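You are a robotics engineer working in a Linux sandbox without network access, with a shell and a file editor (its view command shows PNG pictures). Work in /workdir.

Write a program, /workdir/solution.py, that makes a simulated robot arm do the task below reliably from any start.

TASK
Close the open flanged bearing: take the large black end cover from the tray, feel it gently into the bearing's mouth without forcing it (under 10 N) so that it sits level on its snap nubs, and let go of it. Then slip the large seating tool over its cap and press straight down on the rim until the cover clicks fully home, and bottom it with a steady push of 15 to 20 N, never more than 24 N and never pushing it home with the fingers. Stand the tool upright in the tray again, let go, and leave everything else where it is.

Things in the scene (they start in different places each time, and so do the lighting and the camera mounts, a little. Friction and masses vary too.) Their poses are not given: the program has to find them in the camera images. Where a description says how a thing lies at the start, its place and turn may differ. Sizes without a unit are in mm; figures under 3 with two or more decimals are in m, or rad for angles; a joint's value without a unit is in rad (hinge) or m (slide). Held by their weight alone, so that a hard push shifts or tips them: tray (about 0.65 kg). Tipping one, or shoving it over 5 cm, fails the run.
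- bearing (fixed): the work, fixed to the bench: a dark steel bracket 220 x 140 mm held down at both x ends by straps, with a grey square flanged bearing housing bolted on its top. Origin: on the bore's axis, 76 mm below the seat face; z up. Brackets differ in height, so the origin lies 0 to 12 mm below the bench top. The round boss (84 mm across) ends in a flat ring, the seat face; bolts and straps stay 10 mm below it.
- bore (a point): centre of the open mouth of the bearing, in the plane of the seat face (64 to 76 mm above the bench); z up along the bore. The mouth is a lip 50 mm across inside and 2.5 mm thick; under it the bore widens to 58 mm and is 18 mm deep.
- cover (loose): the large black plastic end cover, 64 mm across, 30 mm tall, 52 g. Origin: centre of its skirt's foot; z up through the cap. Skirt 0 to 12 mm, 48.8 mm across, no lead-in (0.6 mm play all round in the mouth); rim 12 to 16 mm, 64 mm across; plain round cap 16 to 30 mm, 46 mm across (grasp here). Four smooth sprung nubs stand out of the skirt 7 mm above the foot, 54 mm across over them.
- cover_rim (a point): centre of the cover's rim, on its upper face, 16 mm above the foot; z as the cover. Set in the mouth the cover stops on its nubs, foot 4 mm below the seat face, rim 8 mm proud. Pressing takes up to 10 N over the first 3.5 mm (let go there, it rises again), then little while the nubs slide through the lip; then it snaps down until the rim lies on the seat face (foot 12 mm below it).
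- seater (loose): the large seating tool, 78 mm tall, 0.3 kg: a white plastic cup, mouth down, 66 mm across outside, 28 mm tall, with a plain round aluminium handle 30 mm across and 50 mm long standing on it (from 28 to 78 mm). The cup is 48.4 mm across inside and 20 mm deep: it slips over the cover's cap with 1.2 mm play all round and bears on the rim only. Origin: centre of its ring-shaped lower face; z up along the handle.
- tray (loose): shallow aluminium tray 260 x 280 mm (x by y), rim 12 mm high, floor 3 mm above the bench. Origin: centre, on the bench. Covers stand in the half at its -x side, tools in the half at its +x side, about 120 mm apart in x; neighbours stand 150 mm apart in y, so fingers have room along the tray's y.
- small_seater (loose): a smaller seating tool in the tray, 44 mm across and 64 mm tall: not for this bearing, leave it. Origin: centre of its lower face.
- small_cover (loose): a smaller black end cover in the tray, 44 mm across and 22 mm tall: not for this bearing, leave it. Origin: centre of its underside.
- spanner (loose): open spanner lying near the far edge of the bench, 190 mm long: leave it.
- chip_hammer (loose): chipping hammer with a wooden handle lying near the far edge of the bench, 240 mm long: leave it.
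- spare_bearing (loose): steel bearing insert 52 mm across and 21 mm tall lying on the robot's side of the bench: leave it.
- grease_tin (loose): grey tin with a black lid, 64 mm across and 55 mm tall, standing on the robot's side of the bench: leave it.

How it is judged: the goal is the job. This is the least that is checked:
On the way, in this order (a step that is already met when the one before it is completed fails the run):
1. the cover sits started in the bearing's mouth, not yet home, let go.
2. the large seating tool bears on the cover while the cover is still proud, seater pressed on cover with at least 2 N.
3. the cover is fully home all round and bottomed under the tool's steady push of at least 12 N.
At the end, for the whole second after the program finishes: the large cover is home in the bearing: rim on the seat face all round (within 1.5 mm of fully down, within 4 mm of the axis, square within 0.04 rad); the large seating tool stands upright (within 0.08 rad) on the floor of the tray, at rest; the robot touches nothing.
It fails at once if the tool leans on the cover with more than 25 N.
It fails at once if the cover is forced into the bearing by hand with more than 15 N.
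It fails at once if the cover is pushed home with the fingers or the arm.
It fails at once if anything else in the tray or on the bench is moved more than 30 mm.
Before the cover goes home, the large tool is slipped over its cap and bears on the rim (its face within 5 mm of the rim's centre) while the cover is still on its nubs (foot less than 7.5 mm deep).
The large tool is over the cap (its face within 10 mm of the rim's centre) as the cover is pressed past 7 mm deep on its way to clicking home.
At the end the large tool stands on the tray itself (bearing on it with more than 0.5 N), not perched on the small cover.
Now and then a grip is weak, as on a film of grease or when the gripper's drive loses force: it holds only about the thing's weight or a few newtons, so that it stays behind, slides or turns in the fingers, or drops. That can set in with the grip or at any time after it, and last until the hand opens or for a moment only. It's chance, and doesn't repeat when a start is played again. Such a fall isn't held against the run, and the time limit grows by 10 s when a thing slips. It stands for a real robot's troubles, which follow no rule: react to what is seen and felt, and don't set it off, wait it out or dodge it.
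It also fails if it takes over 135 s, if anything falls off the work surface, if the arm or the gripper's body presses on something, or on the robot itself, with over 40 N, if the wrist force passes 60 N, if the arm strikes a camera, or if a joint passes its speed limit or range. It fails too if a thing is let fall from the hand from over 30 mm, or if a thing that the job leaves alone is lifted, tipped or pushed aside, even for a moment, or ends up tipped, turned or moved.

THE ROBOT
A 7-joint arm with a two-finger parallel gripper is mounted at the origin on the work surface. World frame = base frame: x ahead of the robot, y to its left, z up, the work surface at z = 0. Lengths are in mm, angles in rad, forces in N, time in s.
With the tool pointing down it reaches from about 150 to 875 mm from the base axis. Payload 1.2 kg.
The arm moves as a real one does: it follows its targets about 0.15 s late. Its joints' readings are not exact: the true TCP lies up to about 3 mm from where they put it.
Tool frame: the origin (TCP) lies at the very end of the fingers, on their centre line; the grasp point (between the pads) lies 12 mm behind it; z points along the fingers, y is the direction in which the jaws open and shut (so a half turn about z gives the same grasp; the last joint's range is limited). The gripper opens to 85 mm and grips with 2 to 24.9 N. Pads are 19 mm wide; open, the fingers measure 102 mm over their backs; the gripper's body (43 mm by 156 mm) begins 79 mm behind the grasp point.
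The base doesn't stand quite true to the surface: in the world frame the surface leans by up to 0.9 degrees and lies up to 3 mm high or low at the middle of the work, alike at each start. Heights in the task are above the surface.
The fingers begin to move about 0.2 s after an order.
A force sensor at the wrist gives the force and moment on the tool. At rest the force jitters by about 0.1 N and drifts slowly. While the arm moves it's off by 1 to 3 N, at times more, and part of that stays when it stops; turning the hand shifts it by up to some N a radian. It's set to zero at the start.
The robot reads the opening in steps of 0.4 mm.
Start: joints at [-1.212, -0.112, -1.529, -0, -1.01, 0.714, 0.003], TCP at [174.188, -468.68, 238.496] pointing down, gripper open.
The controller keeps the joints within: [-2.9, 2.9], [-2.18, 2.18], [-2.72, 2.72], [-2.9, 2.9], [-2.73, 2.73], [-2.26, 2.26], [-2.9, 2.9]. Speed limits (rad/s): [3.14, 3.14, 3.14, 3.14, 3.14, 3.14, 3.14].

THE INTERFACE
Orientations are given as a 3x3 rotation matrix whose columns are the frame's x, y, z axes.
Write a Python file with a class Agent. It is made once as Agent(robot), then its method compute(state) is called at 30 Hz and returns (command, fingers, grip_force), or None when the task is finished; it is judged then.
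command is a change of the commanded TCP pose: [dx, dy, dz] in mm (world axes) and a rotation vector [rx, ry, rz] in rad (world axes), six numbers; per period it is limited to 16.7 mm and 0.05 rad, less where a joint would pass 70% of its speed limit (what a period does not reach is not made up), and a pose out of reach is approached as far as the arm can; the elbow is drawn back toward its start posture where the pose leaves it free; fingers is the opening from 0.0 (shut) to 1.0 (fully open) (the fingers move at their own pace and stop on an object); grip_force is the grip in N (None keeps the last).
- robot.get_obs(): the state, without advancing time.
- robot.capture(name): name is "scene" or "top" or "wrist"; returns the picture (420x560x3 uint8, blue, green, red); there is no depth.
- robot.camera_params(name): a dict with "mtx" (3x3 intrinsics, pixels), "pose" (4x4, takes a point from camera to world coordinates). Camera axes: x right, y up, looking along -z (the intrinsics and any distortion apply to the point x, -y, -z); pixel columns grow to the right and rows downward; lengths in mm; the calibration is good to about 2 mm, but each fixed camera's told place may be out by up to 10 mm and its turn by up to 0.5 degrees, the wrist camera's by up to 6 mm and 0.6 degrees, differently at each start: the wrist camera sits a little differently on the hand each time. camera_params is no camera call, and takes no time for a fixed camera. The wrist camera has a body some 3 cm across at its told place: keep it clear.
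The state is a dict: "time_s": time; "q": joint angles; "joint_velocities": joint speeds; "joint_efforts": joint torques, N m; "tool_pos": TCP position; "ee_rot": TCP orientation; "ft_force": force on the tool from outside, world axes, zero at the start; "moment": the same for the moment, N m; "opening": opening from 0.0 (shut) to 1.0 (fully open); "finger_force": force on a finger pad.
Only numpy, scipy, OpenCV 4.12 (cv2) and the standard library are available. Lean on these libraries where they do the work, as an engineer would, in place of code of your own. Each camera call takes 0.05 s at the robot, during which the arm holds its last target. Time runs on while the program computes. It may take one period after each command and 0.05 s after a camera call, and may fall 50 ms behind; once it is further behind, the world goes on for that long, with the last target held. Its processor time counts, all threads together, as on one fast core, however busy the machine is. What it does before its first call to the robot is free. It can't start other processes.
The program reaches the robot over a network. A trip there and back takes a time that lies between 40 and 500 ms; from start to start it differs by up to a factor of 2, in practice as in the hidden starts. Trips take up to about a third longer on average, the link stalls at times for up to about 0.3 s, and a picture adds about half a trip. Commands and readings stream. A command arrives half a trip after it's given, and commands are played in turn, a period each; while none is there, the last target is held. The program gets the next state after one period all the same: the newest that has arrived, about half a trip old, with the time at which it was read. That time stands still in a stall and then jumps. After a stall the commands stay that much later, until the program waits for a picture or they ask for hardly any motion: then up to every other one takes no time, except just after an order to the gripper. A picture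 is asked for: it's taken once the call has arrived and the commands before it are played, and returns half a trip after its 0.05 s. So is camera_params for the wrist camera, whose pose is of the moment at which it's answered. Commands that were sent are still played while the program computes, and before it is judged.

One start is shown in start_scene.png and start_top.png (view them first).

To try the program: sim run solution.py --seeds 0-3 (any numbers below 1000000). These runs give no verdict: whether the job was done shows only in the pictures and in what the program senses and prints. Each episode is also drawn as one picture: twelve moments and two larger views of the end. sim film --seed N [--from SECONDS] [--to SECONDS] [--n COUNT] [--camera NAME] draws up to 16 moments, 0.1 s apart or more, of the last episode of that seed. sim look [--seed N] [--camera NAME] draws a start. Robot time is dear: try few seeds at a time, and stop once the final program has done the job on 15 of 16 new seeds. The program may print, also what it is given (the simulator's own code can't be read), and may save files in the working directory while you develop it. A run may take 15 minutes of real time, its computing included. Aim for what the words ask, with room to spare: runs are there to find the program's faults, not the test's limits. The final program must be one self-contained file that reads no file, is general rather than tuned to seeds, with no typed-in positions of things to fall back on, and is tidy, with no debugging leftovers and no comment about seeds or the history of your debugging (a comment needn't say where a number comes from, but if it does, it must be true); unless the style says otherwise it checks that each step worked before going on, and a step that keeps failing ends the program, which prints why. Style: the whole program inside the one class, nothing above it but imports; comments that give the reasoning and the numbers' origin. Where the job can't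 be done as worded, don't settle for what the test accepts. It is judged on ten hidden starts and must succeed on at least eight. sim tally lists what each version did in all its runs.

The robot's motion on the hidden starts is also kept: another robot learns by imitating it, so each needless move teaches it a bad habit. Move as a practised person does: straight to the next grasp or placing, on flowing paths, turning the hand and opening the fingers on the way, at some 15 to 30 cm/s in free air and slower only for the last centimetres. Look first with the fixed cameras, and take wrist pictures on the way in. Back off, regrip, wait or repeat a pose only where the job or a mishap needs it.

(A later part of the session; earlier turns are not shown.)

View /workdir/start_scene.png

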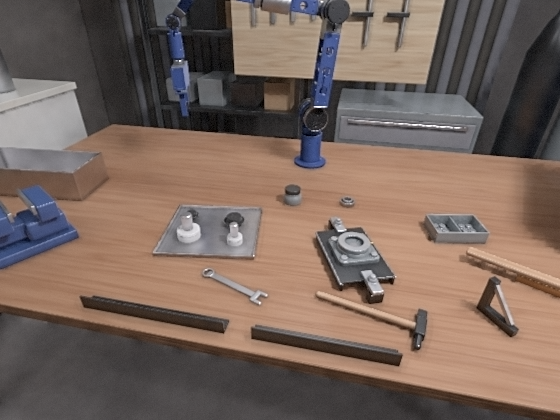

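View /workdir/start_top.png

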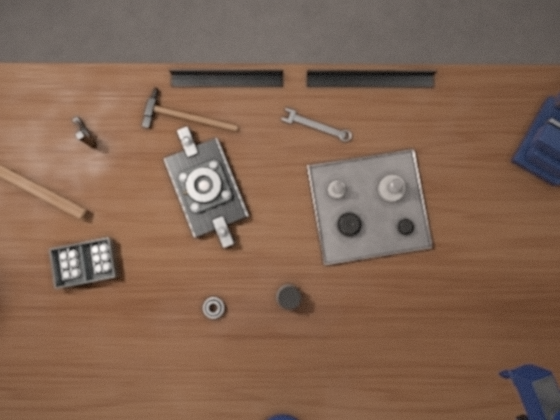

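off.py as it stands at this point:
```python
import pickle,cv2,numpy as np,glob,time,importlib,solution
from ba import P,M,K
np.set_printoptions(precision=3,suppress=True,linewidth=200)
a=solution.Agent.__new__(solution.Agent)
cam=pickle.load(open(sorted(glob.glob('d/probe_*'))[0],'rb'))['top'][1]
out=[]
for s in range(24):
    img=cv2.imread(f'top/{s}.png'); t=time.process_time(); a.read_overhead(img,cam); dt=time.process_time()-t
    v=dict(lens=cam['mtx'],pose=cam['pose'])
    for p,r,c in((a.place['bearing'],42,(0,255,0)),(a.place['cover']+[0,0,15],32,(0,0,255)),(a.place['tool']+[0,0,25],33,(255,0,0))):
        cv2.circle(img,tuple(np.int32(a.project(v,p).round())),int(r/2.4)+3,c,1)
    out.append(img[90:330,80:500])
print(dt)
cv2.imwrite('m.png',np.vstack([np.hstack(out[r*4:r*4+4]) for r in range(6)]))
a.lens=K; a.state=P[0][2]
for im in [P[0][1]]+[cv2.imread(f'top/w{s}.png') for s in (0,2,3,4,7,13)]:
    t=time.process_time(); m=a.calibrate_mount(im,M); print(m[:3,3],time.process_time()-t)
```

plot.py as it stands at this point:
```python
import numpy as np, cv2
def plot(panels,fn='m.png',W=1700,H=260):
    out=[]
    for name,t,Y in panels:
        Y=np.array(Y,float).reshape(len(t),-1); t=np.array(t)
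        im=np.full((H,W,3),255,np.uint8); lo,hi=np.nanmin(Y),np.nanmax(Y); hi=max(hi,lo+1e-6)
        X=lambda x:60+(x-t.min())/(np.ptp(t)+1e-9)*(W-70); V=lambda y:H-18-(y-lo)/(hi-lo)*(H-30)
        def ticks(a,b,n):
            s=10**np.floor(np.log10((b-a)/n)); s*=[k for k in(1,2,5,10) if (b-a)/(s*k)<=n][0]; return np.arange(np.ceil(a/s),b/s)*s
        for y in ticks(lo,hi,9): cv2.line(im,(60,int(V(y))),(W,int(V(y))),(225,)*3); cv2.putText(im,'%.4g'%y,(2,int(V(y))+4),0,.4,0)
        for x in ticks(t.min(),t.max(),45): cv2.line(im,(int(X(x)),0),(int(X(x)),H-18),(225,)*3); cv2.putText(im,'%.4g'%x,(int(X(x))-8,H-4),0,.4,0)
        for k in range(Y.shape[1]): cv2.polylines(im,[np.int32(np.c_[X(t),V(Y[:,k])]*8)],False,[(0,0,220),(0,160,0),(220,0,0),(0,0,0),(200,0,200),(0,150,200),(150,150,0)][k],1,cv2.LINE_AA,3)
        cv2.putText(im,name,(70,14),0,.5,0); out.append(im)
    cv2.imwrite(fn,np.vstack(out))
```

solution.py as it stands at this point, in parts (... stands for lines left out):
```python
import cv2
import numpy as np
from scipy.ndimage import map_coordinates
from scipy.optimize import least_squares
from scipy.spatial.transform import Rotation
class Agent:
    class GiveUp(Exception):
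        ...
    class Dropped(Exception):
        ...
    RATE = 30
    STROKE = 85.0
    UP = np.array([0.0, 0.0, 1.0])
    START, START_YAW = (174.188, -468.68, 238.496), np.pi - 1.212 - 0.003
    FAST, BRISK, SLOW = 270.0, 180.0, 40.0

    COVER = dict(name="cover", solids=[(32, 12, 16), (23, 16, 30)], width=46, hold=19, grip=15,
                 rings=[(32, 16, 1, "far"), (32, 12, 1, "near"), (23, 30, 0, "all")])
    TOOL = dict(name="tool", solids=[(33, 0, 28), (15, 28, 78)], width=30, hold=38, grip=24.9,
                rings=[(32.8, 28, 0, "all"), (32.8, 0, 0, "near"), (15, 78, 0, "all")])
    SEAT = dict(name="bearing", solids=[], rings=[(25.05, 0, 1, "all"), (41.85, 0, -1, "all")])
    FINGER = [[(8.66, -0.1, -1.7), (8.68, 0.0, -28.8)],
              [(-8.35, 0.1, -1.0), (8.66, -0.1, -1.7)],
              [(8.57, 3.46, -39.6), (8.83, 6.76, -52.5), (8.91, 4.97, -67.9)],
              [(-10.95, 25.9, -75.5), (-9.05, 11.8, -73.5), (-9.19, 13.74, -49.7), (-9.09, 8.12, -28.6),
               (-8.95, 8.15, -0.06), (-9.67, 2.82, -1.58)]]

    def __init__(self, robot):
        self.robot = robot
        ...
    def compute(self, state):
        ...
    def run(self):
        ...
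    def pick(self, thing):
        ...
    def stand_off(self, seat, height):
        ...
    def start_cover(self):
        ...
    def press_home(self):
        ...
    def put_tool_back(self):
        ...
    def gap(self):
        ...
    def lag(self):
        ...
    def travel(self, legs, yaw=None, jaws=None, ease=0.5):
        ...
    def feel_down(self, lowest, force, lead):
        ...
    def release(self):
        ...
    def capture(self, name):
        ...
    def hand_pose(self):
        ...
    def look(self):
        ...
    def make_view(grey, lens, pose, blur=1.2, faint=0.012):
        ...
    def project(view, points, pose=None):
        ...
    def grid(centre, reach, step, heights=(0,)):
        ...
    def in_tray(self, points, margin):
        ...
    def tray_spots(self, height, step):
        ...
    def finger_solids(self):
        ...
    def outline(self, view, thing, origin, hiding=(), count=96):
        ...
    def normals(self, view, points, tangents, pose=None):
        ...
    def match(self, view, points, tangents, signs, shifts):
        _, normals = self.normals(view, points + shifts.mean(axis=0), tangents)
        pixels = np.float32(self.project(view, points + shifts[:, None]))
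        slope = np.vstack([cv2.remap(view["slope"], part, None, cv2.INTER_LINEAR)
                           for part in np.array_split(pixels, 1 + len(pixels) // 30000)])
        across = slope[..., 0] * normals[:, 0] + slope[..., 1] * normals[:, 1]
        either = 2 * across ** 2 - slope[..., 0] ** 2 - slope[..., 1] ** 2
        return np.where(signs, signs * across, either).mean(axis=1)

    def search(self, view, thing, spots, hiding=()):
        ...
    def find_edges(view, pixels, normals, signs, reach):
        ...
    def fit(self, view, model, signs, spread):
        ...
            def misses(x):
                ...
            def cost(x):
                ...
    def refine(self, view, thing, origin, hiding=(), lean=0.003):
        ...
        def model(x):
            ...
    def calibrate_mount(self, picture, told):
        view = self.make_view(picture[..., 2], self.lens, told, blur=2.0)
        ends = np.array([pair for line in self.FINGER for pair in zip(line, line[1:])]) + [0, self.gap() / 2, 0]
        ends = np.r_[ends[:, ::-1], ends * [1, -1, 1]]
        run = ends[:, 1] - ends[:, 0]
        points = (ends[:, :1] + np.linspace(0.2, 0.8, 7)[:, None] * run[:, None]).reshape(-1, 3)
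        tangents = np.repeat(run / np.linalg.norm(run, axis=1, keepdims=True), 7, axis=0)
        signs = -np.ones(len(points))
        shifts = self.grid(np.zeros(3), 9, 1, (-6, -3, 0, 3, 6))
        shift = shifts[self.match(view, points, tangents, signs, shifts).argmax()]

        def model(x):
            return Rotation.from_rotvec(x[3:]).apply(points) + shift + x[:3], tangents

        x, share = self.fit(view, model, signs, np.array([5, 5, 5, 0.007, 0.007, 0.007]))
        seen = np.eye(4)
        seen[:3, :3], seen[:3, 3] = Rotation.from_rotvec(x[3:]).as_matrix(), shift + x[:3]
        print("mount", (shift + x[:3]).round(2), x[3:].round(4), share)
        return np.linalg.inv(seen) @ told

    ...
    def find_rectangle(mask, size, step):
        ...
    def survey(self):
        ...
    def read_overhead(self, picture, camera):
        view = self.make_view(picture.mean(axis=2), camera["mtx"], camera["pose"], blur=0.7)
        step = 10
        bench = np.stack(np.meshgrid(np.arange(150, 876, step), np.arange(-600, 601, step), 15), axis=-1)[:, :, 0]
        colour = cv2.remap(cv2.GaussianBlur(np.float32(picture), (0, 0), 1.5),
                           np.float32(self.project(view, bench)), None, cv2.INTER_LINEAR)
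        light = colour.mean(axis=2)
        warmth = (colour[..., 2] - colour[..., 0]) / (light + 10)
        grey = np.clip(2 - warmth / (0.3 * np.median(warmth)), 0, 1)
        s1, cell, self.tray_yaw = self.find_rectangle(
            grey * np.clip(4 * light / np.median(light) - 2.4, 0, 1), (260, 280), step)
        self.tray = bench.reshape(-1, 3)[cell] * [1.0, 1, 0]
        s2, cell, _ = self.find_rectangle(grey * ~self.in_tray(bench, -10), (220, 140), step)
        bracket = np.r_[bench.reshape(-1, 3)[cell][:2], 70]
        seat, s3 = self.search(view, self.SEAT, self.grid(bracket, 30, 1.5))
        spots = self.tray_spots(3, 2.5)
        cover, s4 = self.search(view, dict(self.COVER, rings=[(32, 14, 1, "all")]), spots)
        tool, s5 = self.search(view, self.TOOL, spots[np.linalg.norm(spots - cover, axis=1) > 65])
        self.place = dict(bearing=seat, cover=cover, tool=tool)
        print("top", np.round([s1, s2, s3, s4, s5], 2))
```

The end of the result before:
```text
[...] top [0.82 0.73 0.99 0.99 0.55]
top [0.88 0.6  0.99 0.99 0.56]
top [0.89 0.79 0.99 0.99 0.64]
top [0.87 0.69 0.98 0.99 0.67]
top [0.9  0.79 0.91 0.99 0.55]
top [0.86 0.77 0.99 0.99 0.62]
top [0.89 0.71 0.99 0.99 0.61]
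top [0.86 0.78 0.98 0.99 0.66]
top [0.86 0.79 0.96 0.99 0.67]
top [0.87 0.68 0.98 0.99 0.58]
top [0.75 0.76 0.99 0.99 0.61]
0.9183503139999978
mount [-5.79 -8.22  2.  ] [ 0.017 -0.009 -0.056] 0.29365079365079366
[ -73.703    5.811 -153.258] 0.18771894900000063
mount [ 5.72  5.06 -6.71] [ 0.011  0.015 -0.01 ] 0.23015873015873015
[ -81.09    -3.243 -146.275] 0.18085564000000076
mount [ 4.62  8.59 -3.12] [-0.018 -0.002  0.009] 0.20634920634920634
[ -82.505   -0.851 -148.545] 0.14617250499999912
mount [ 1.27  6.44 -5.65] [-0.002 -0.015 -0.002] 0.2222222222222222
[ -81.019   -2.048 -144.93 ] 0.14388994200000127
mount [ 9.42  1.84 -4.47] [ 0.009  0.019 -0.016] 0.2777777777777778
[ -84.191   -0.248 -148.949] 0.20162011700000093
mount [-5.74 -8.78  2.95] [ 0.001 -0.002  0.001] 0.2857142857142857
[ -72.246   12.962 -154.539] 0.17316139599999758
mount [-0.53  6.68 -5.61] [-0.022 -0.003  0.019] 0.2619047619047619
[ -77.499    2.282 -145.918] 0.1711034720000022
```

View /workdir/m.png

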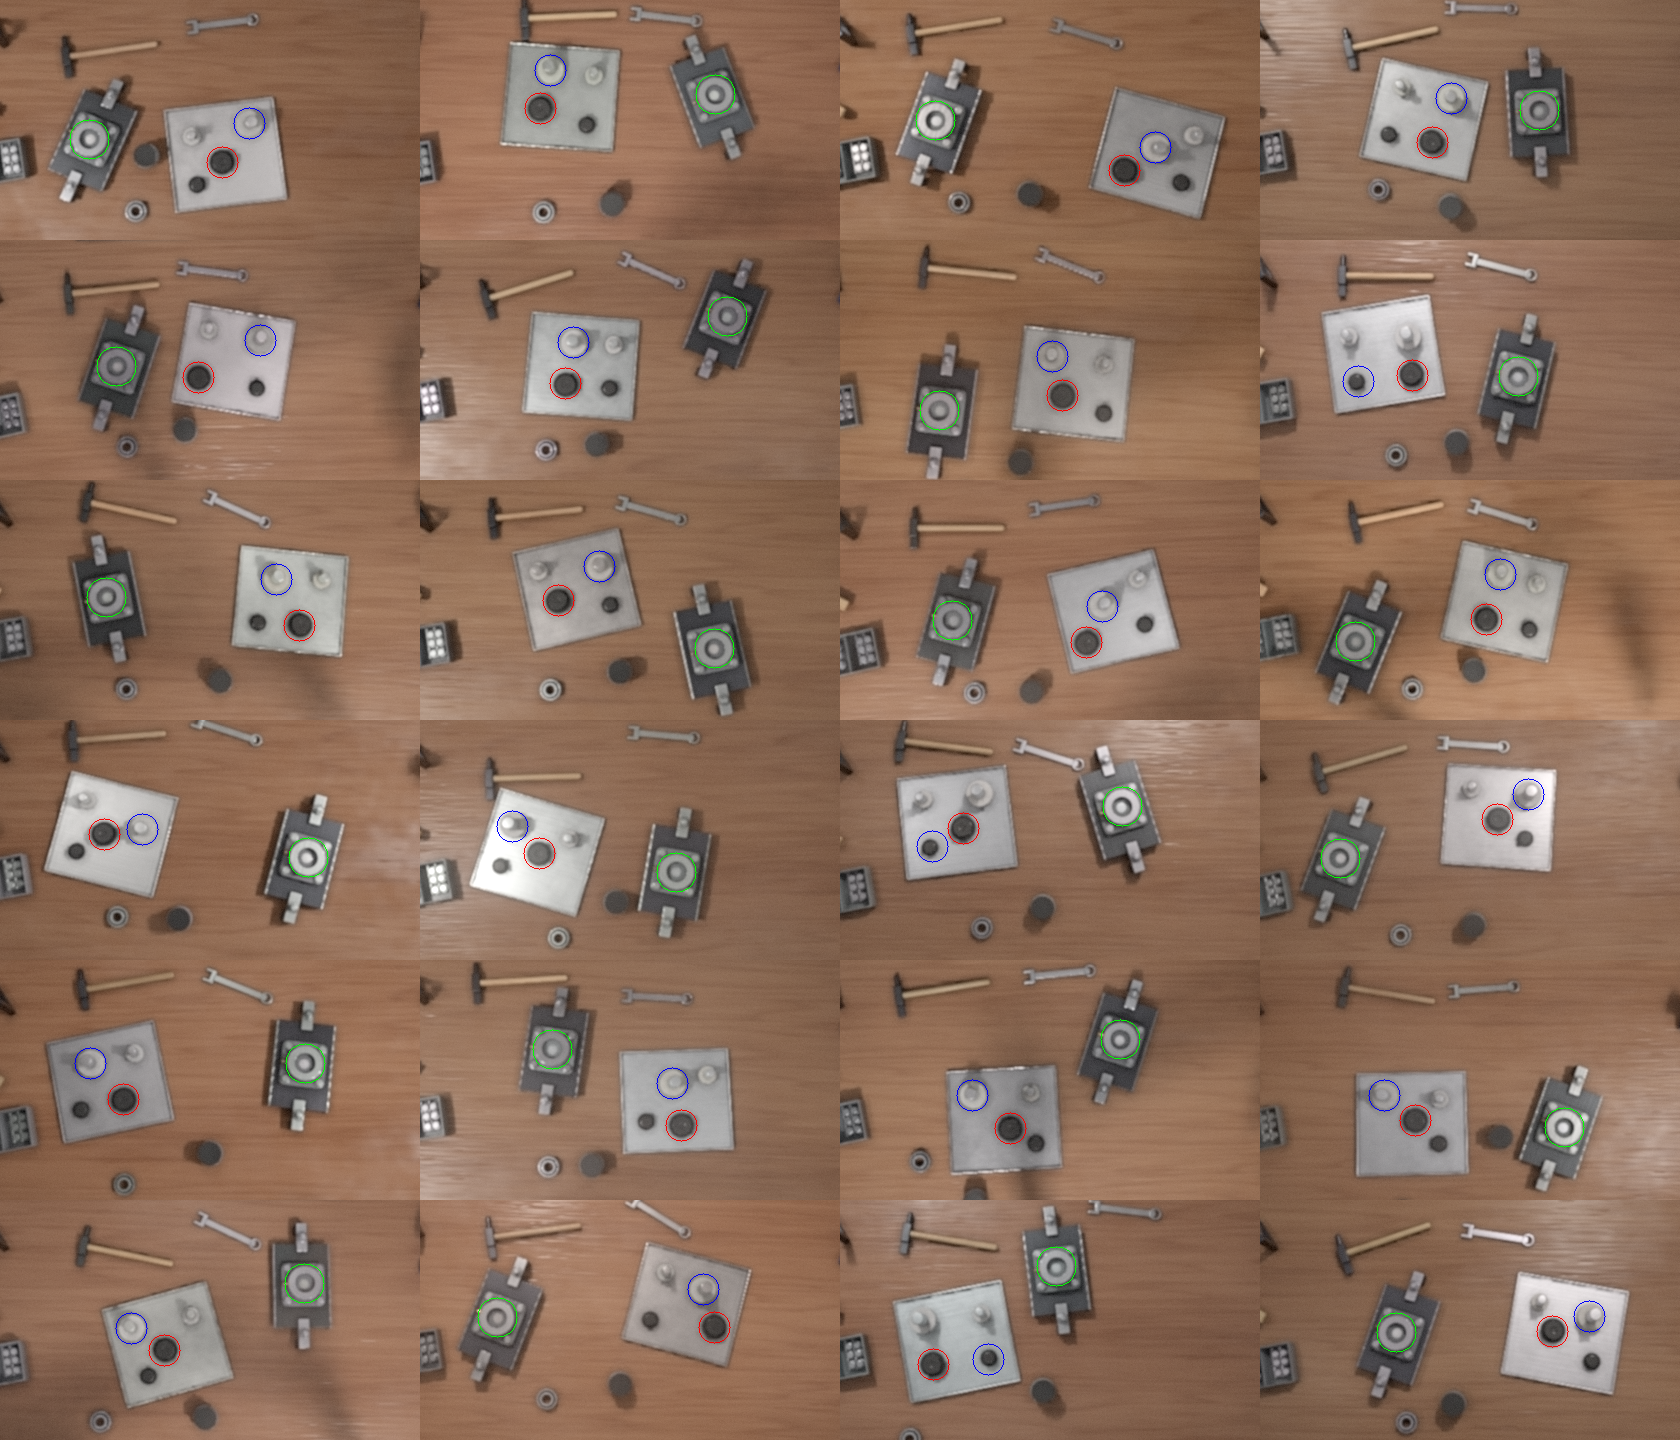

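```bash
cd /workdir; python3 - <<'E'
s=open('solution.py').read()
s=s.replace("signs = -np.ones(len(points))","signs = np.ones(len(points))")
s=s.replace("""[[(8.66, -0.1, -1.7), (8.68, 0.0, -28.8)],
              [(-8.35, 0.1, -1.0), (8.66, -0.1, -1.7)],""","[[(-8.35, 0.1, -1.0), (8.66, -0.1, -1.7), (8.68, 0.0, -28.8)],")
a=s.index("        pixels = np.float32(self.project(view, points + shifts[:, None]))"); b=s.index("        across = slope")
s=s[:a]+'''        to_image = view["lens"] * [1, -1, -1] @ view["pose"][:3, :3].T
        u, v, w = (np.float32(to_image @ shifts.T)[:, :, None]
                   + np.float32(to_image @ (points - view["pose"][:3, 3]).T)[:, None])
        slope = cv2.remap(view["slope"], u / w, v / w, cv2.INTER_LINEAR)
        normals = np.float32(normals)
'''+s[b:]
s=s.replace("np.where(signs, signs * across, either)","np.where(signs, np.float32(signs) * across, either)")
a=s.index("        spots = self.tray_spots(3, 2.5)"); b=s.index("        self.place = dict(bearing")
s=s[:a]+'''        spots = self.tray_spots(3, 3.0)
        bold = self.make_view(picture.mean(axis=2), camera["mtx"], camera["pose"], blur=0.7, faint=0.1)
        cover, s4 = self.search(bold, dict(solids=[], rings=[(32, 14, 1, "all")]), spots)
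        spots = spots[np.linalg.norm(spots - cover, axis=1) > 50]
        small, s6 = self.search(bold, dict(solids=[], rings=[(22, 10, 1, "all")]), spots)
        s7 = self.search(bold, dict(solids=[], rings=[(32, 14, 1, "all")]), spots)[1]
        spots = spots[np.linalg.norm(spots - small, axis=1) > 50]
        tool, s5 = self.search(view, self.TOOL, spots)
        s8 = self.search(view, self.TOOL, spots[np.linalg.norm(spots - tool, axis=1) > 30])[1]
'''+s[b:]
s=s.replace("[s1, s2, s3, s4, s5]","[s1, s2, s3, s4, s7, s6, s5, s8]")
open('solution.py','w').write(s)
E
OMP_NUM_THREADS=1 python3 off.py
cat > tail.py <<'E'


import pickle, time, traceback
Base = Agent
class Agent(Base):
    def __init__(s, robot):
        np.set_printoptions(precision=3, suppress=True, linewidth=200)
        s.log = []; s.pics = []; s.fits = []
        Base.__init__(s, robot)
    def capture(s, name):
        p = Base.capture(s, name); s.pics.append((name, p, s.state, s.robot.camera_params('top'))); return p
    def refine(s, view, thing, origin, hiding=(), **k):
        r = Base.refine(s, view, thing, origin, hiding, **k)
        s.fits.append((len(s.pics) - 1, view['lens'], view['pose'], thing, origin, hiding, r)); return r
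    def compute(s, st):
        try: c = Base.compute(s, st)
        except Exception: traceback.print_exc(); print(traceback.format_exc()); c = None
        s.log.append((st, s.pos.copy(), s.jaws))
        if c is None:
            fn = f'd/r{int(time.time()*1000)%10**9}.pkl'; print('saved', fn, 'trip', np.round(s.trips, 2))
            pickle.dump((s.log, s.pics, s.fits), open(fn, 'wb'))
        return c
E
cat > go.sh <<'E'
cat solution.py tail.py $2 > dev.py; sim run dev.py --seeds $1
E
cat > show.py <<'E'
import sys,glob,os,pickle,cv2,numpy as np,solution
from plot import plot
fn=sys.argv[1] if len(sys.argv)>1 and sys.argv[1]!='-' else max(glob.glob('d/r*.pkl'),key=os.path.getmtime)
log,pics,fits=pickle.load(open(fn,'rb'))
if len(sys.argv)>2: log=[l for l in log if float(sys.argv[2])<l[0]['time_s']<float(sys.argv[3])]
t=[l[0]['time_s'] for l in log]; g=lambda k:np.array([l[0][k] for l in log]); c=np.array([l[1] for l in log])
plot([('xy',t,g('tool_pos')[:,:2]),('z',t,np.c_[g('tool_pos')[:,2],c[:,2]]),('err',t,np.clip(g('tool_pos')-c,-3,3)),('F',t,g('ft_force')),('M',t,g('moment')),('gap,ff',t,np.c_[g('opening')*85,g('finger_force')])],H=240)
a=solution.Agent.__new__(solution.Agent); I={}
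for k,K,T,thing,o,hid,r in fits:
    if k not in I: I[k]=cv2.resize(np.uint8(255*(pics[k][1]/255)**.7),None,fx=2,fy=2,interpolation=cv2.INTER_CUBIC)
    v=dict(lens=K,pose=T); p=a.outline(v,thing,r[0],hid,48)[0]
    for u in a.project(v,p+r[0]): cv2.circle(I[k],tuple(np.int32((u*2+.5)*8)),8,(0,0,255),-1,cv2.LINE_AA,3)
I=[i[160:800,240:880] for i in I.values()]
I+=[I[0]*0]*(-len(I)%2)
cv2.imwrite('m0.png',np.vstack([np.hstack(I[k:k+2]) for k in range(0,len(I),2)]))
E
sh go.sh 1; python3 show.py
```

View /workdir/m.png

View /workdir/m0.png

```text
top [0.87 0.76 0.98 0.9  0.36 0.88 0.58 0.35]
top [0.84 0.74 0.99 0.87 0.37 0.86 0.73 0.46]
top [0.76 0.71 0.99 0.91 0.45 0.9  0.61 0.51]
top [0.88 0.76 0.98 0.86 0.37 0.86 0.55 0.34]
top [0.86 0.78 0.98 0.88 0.34 0.89 0.51 0.44]
top [0.9  0.79 0.97 0.86 0.38 0.88 0.57 0.45]
top [0.85 0.79 0.99 0.85 0.35 0.87 0.6  0.36]
top [0.86 0.72 0.98 0.87 0.38 0.87 0.45 0.35]
top [0.87 0.79 0.99 0.89 0.36 0.89 0.48 0.44]
top [0.86 0.7  0.99 0.86 0.37 0.87 0.65 0.34]
top [0.87 0.8  0.95 0.86 0.36 0.9  0.49 0.38]
top [0.88 0.8  0.98 0.88 0.36 0.88 0.58 0.42]
top [0.86 0.65 0.99 0.89 0.36 0.89 0.6  0.4 ]
top [0.82 0.73 0.99 0.79 0.39 0.8  0.5  0.36]
top [0.88 0.6  0.99 0.87 0.36 0.89 0.52 0.36]
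top [0.89 0.79 0.99 0.81 0.35 0.84 0.63 0.4 ]
top [0.87 0.69 0.98 0.89 0.38 0.88 0.67 0.5 ]
top [0.9  0.79 0.91 0.84 0.33 0.84 0.57 0.39]
top [0.86 0.77 0.99 0.87 0.33 0.87 0.59 0.49]
top [0.89 0.71 0.99 0.84 0.36 0.85 0.62 0.47]
top [0.86 0.78 0.98 0.86 0.33 0.88 0.61 0.56]
top [0.86 0.79 0.96 0.86 0.37 0.86 0.65 0.36]
top [0.87 0.68 0.98 0.87 0.38 0.88 0.43 0.35]
top [0.75 0.76 0.99 0.92 0.4  0.91 0.58 0.38]
0.7954248570000004
mount [ 2.96  4.65 -0.64] [-0.004 -0.    -0.   ] 1.0
[ -80.604    0.263 -151.099] 0.07219272200000049
mount [ 3.71 -1.21 -1.72] [-0.011 -0.002  0.001] 1.0
[ -81.632    7.153 -149.795] 0.06101940400000316
mount [ 5.01 -0.35  0.95] [ 0.003 -0.003  0.006] 0.9523809523809523
[ -83.077    4.663 -152.457] 0.07706165400000131
mount [ 0.26  0.38 -2.2 ] [-0.007  0.002  0.004] 0.9841269841269841
[ -77.575    5.251 -149.666] 0.12885333799999898
mount [-0.39  0.53  4.93] [-0.004  0.002 -0.004] 0.9126984126984127
[ -76.992    4.083 -156.786] 0.11618148699999864
mount [ 1.07  2.21 -1.03] [-0.001  0.008 -0.004] 0.9682539682539683
[ -77.524    1.836 -151.318] 0.08751692399999911
mount [ 0.38 -2.57 -2.48] [ 0.003 -0.01   0.003] 0.9761904761904762
[ -79.534    6.688 -148.458] 0.11154016100000064
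seed 1: ran (40.62 s, 0.33 s of it while the program computed)
  peaks (forces smoothed over 0.04 s; joint_speed as a share of its limit): {'wrist_N': 15.29, 'joint_speed': 0.21}
  printed:
    top [0.84 0.73 0.99 0.87 0.38 0.86 0.74 0.46]
    mount [ 2.97  4.66 -0.64] [-0.004 -0.    -0.   ] 1.0
    cover found [590.4 174.7  -2. ] guess [581. 182.   3.] 0.74 0.88
    gap 45.82988655164264
    in hand [ -1.19   0.14 -20.25] [-0.002 -0.002] 0.88244873 0.9285714285714286 seat [ 627.52 -258.44   66.15] [-0.001  0.   ] 0.9838392 1.0 [ 626.377 -251.317   65.01 ]
    depth [-0.19  0.15 -2.18] True
    tool found [686.9 150.9  -4.8] guess [686.4 153.7  -2. ] 0.5 0.57
    gap 29.697766485464427
    in hand [  1.57  -0.83 -34.56] [-0.01   0.031] 0.6919429 0.6486486486486487
    cap [-0.89  0.32 23.42] False
    home [ 1.05 -0.38 14.93] 17.320055089958345 0.5083333333333323
    stood [0.07 0.28 0.42] True
    saved d/r215916827.pkl trip [0.24 0.34 0.37 0.35 0.37 0.38]
seed 1 drawn, picture: /workdir/pics/film_4_1.png
1 run
```

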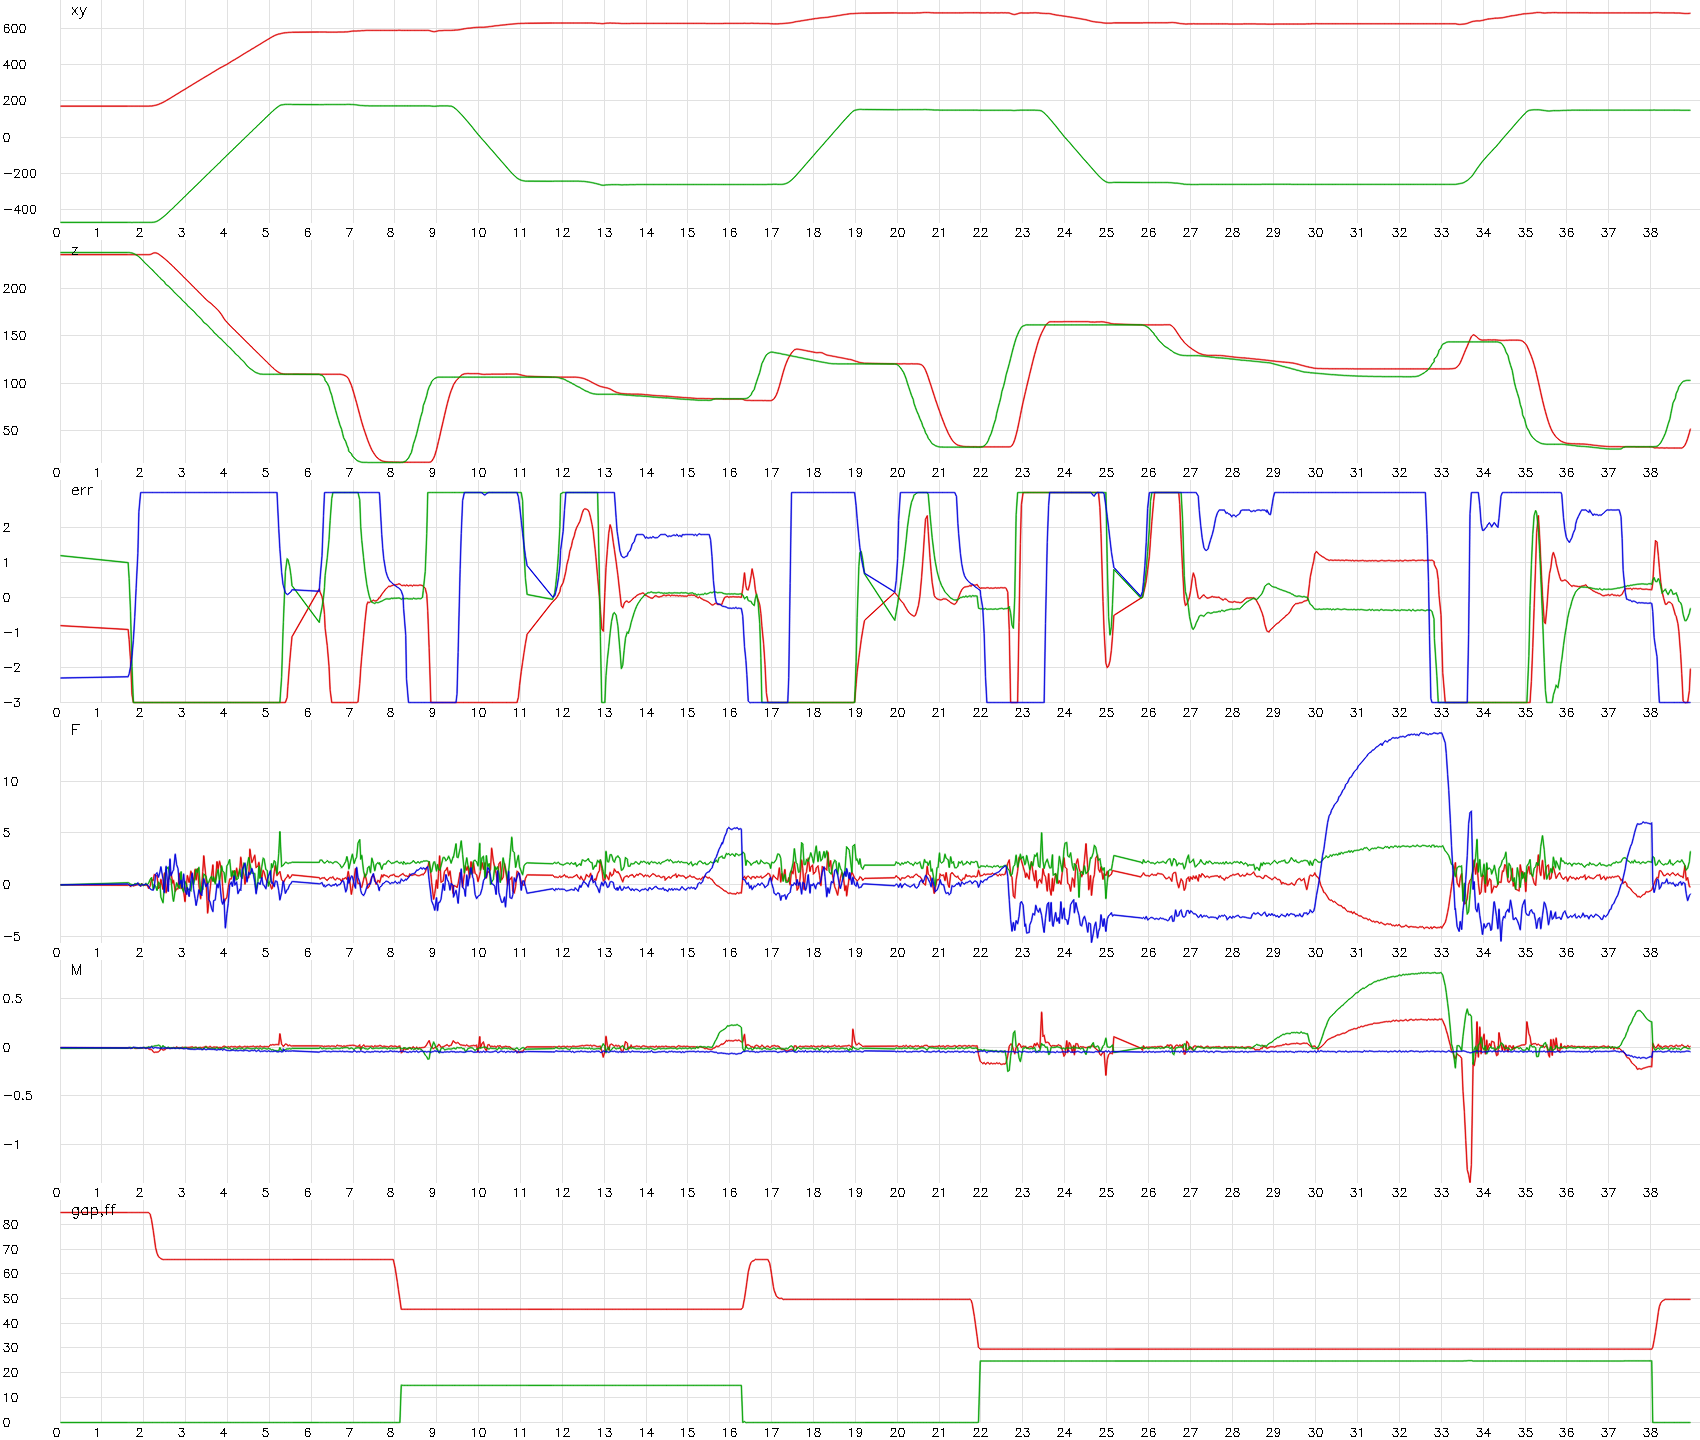

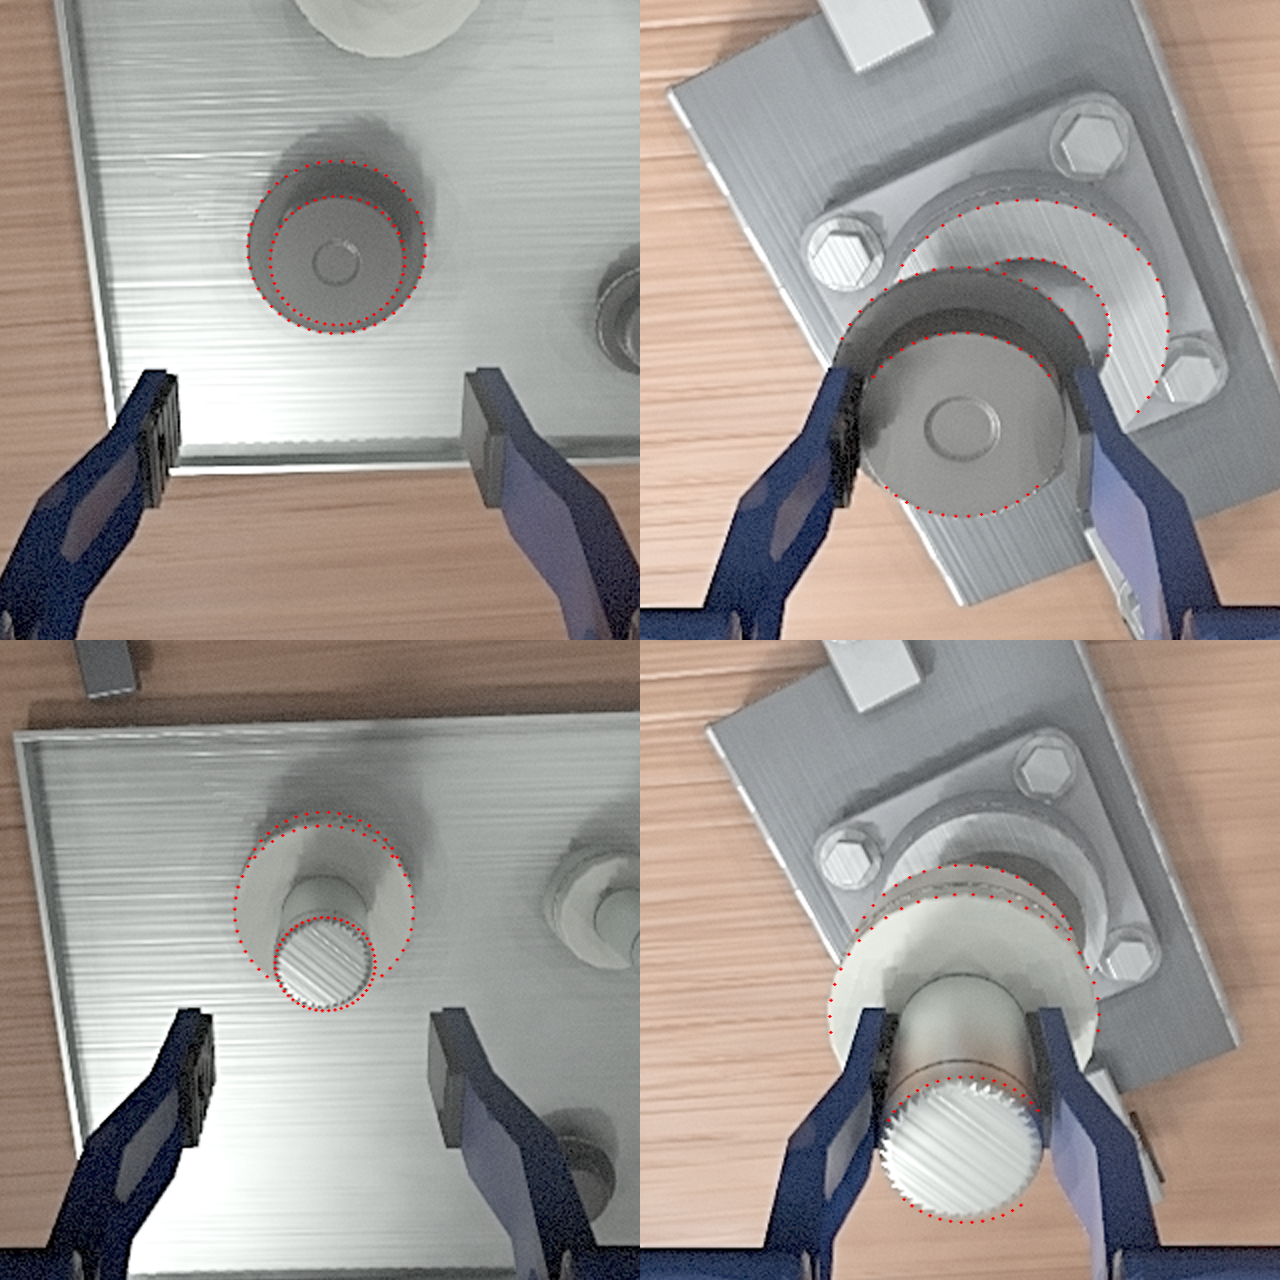

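```bash
cd /workdir; python3 show.py - 12.8 17.3; cp m.png m1.png; python3 show.py - 27 34.5
```

View /workdir/pics/film_4_1.png

View /workdir/m1.png

View /workdir/m.png

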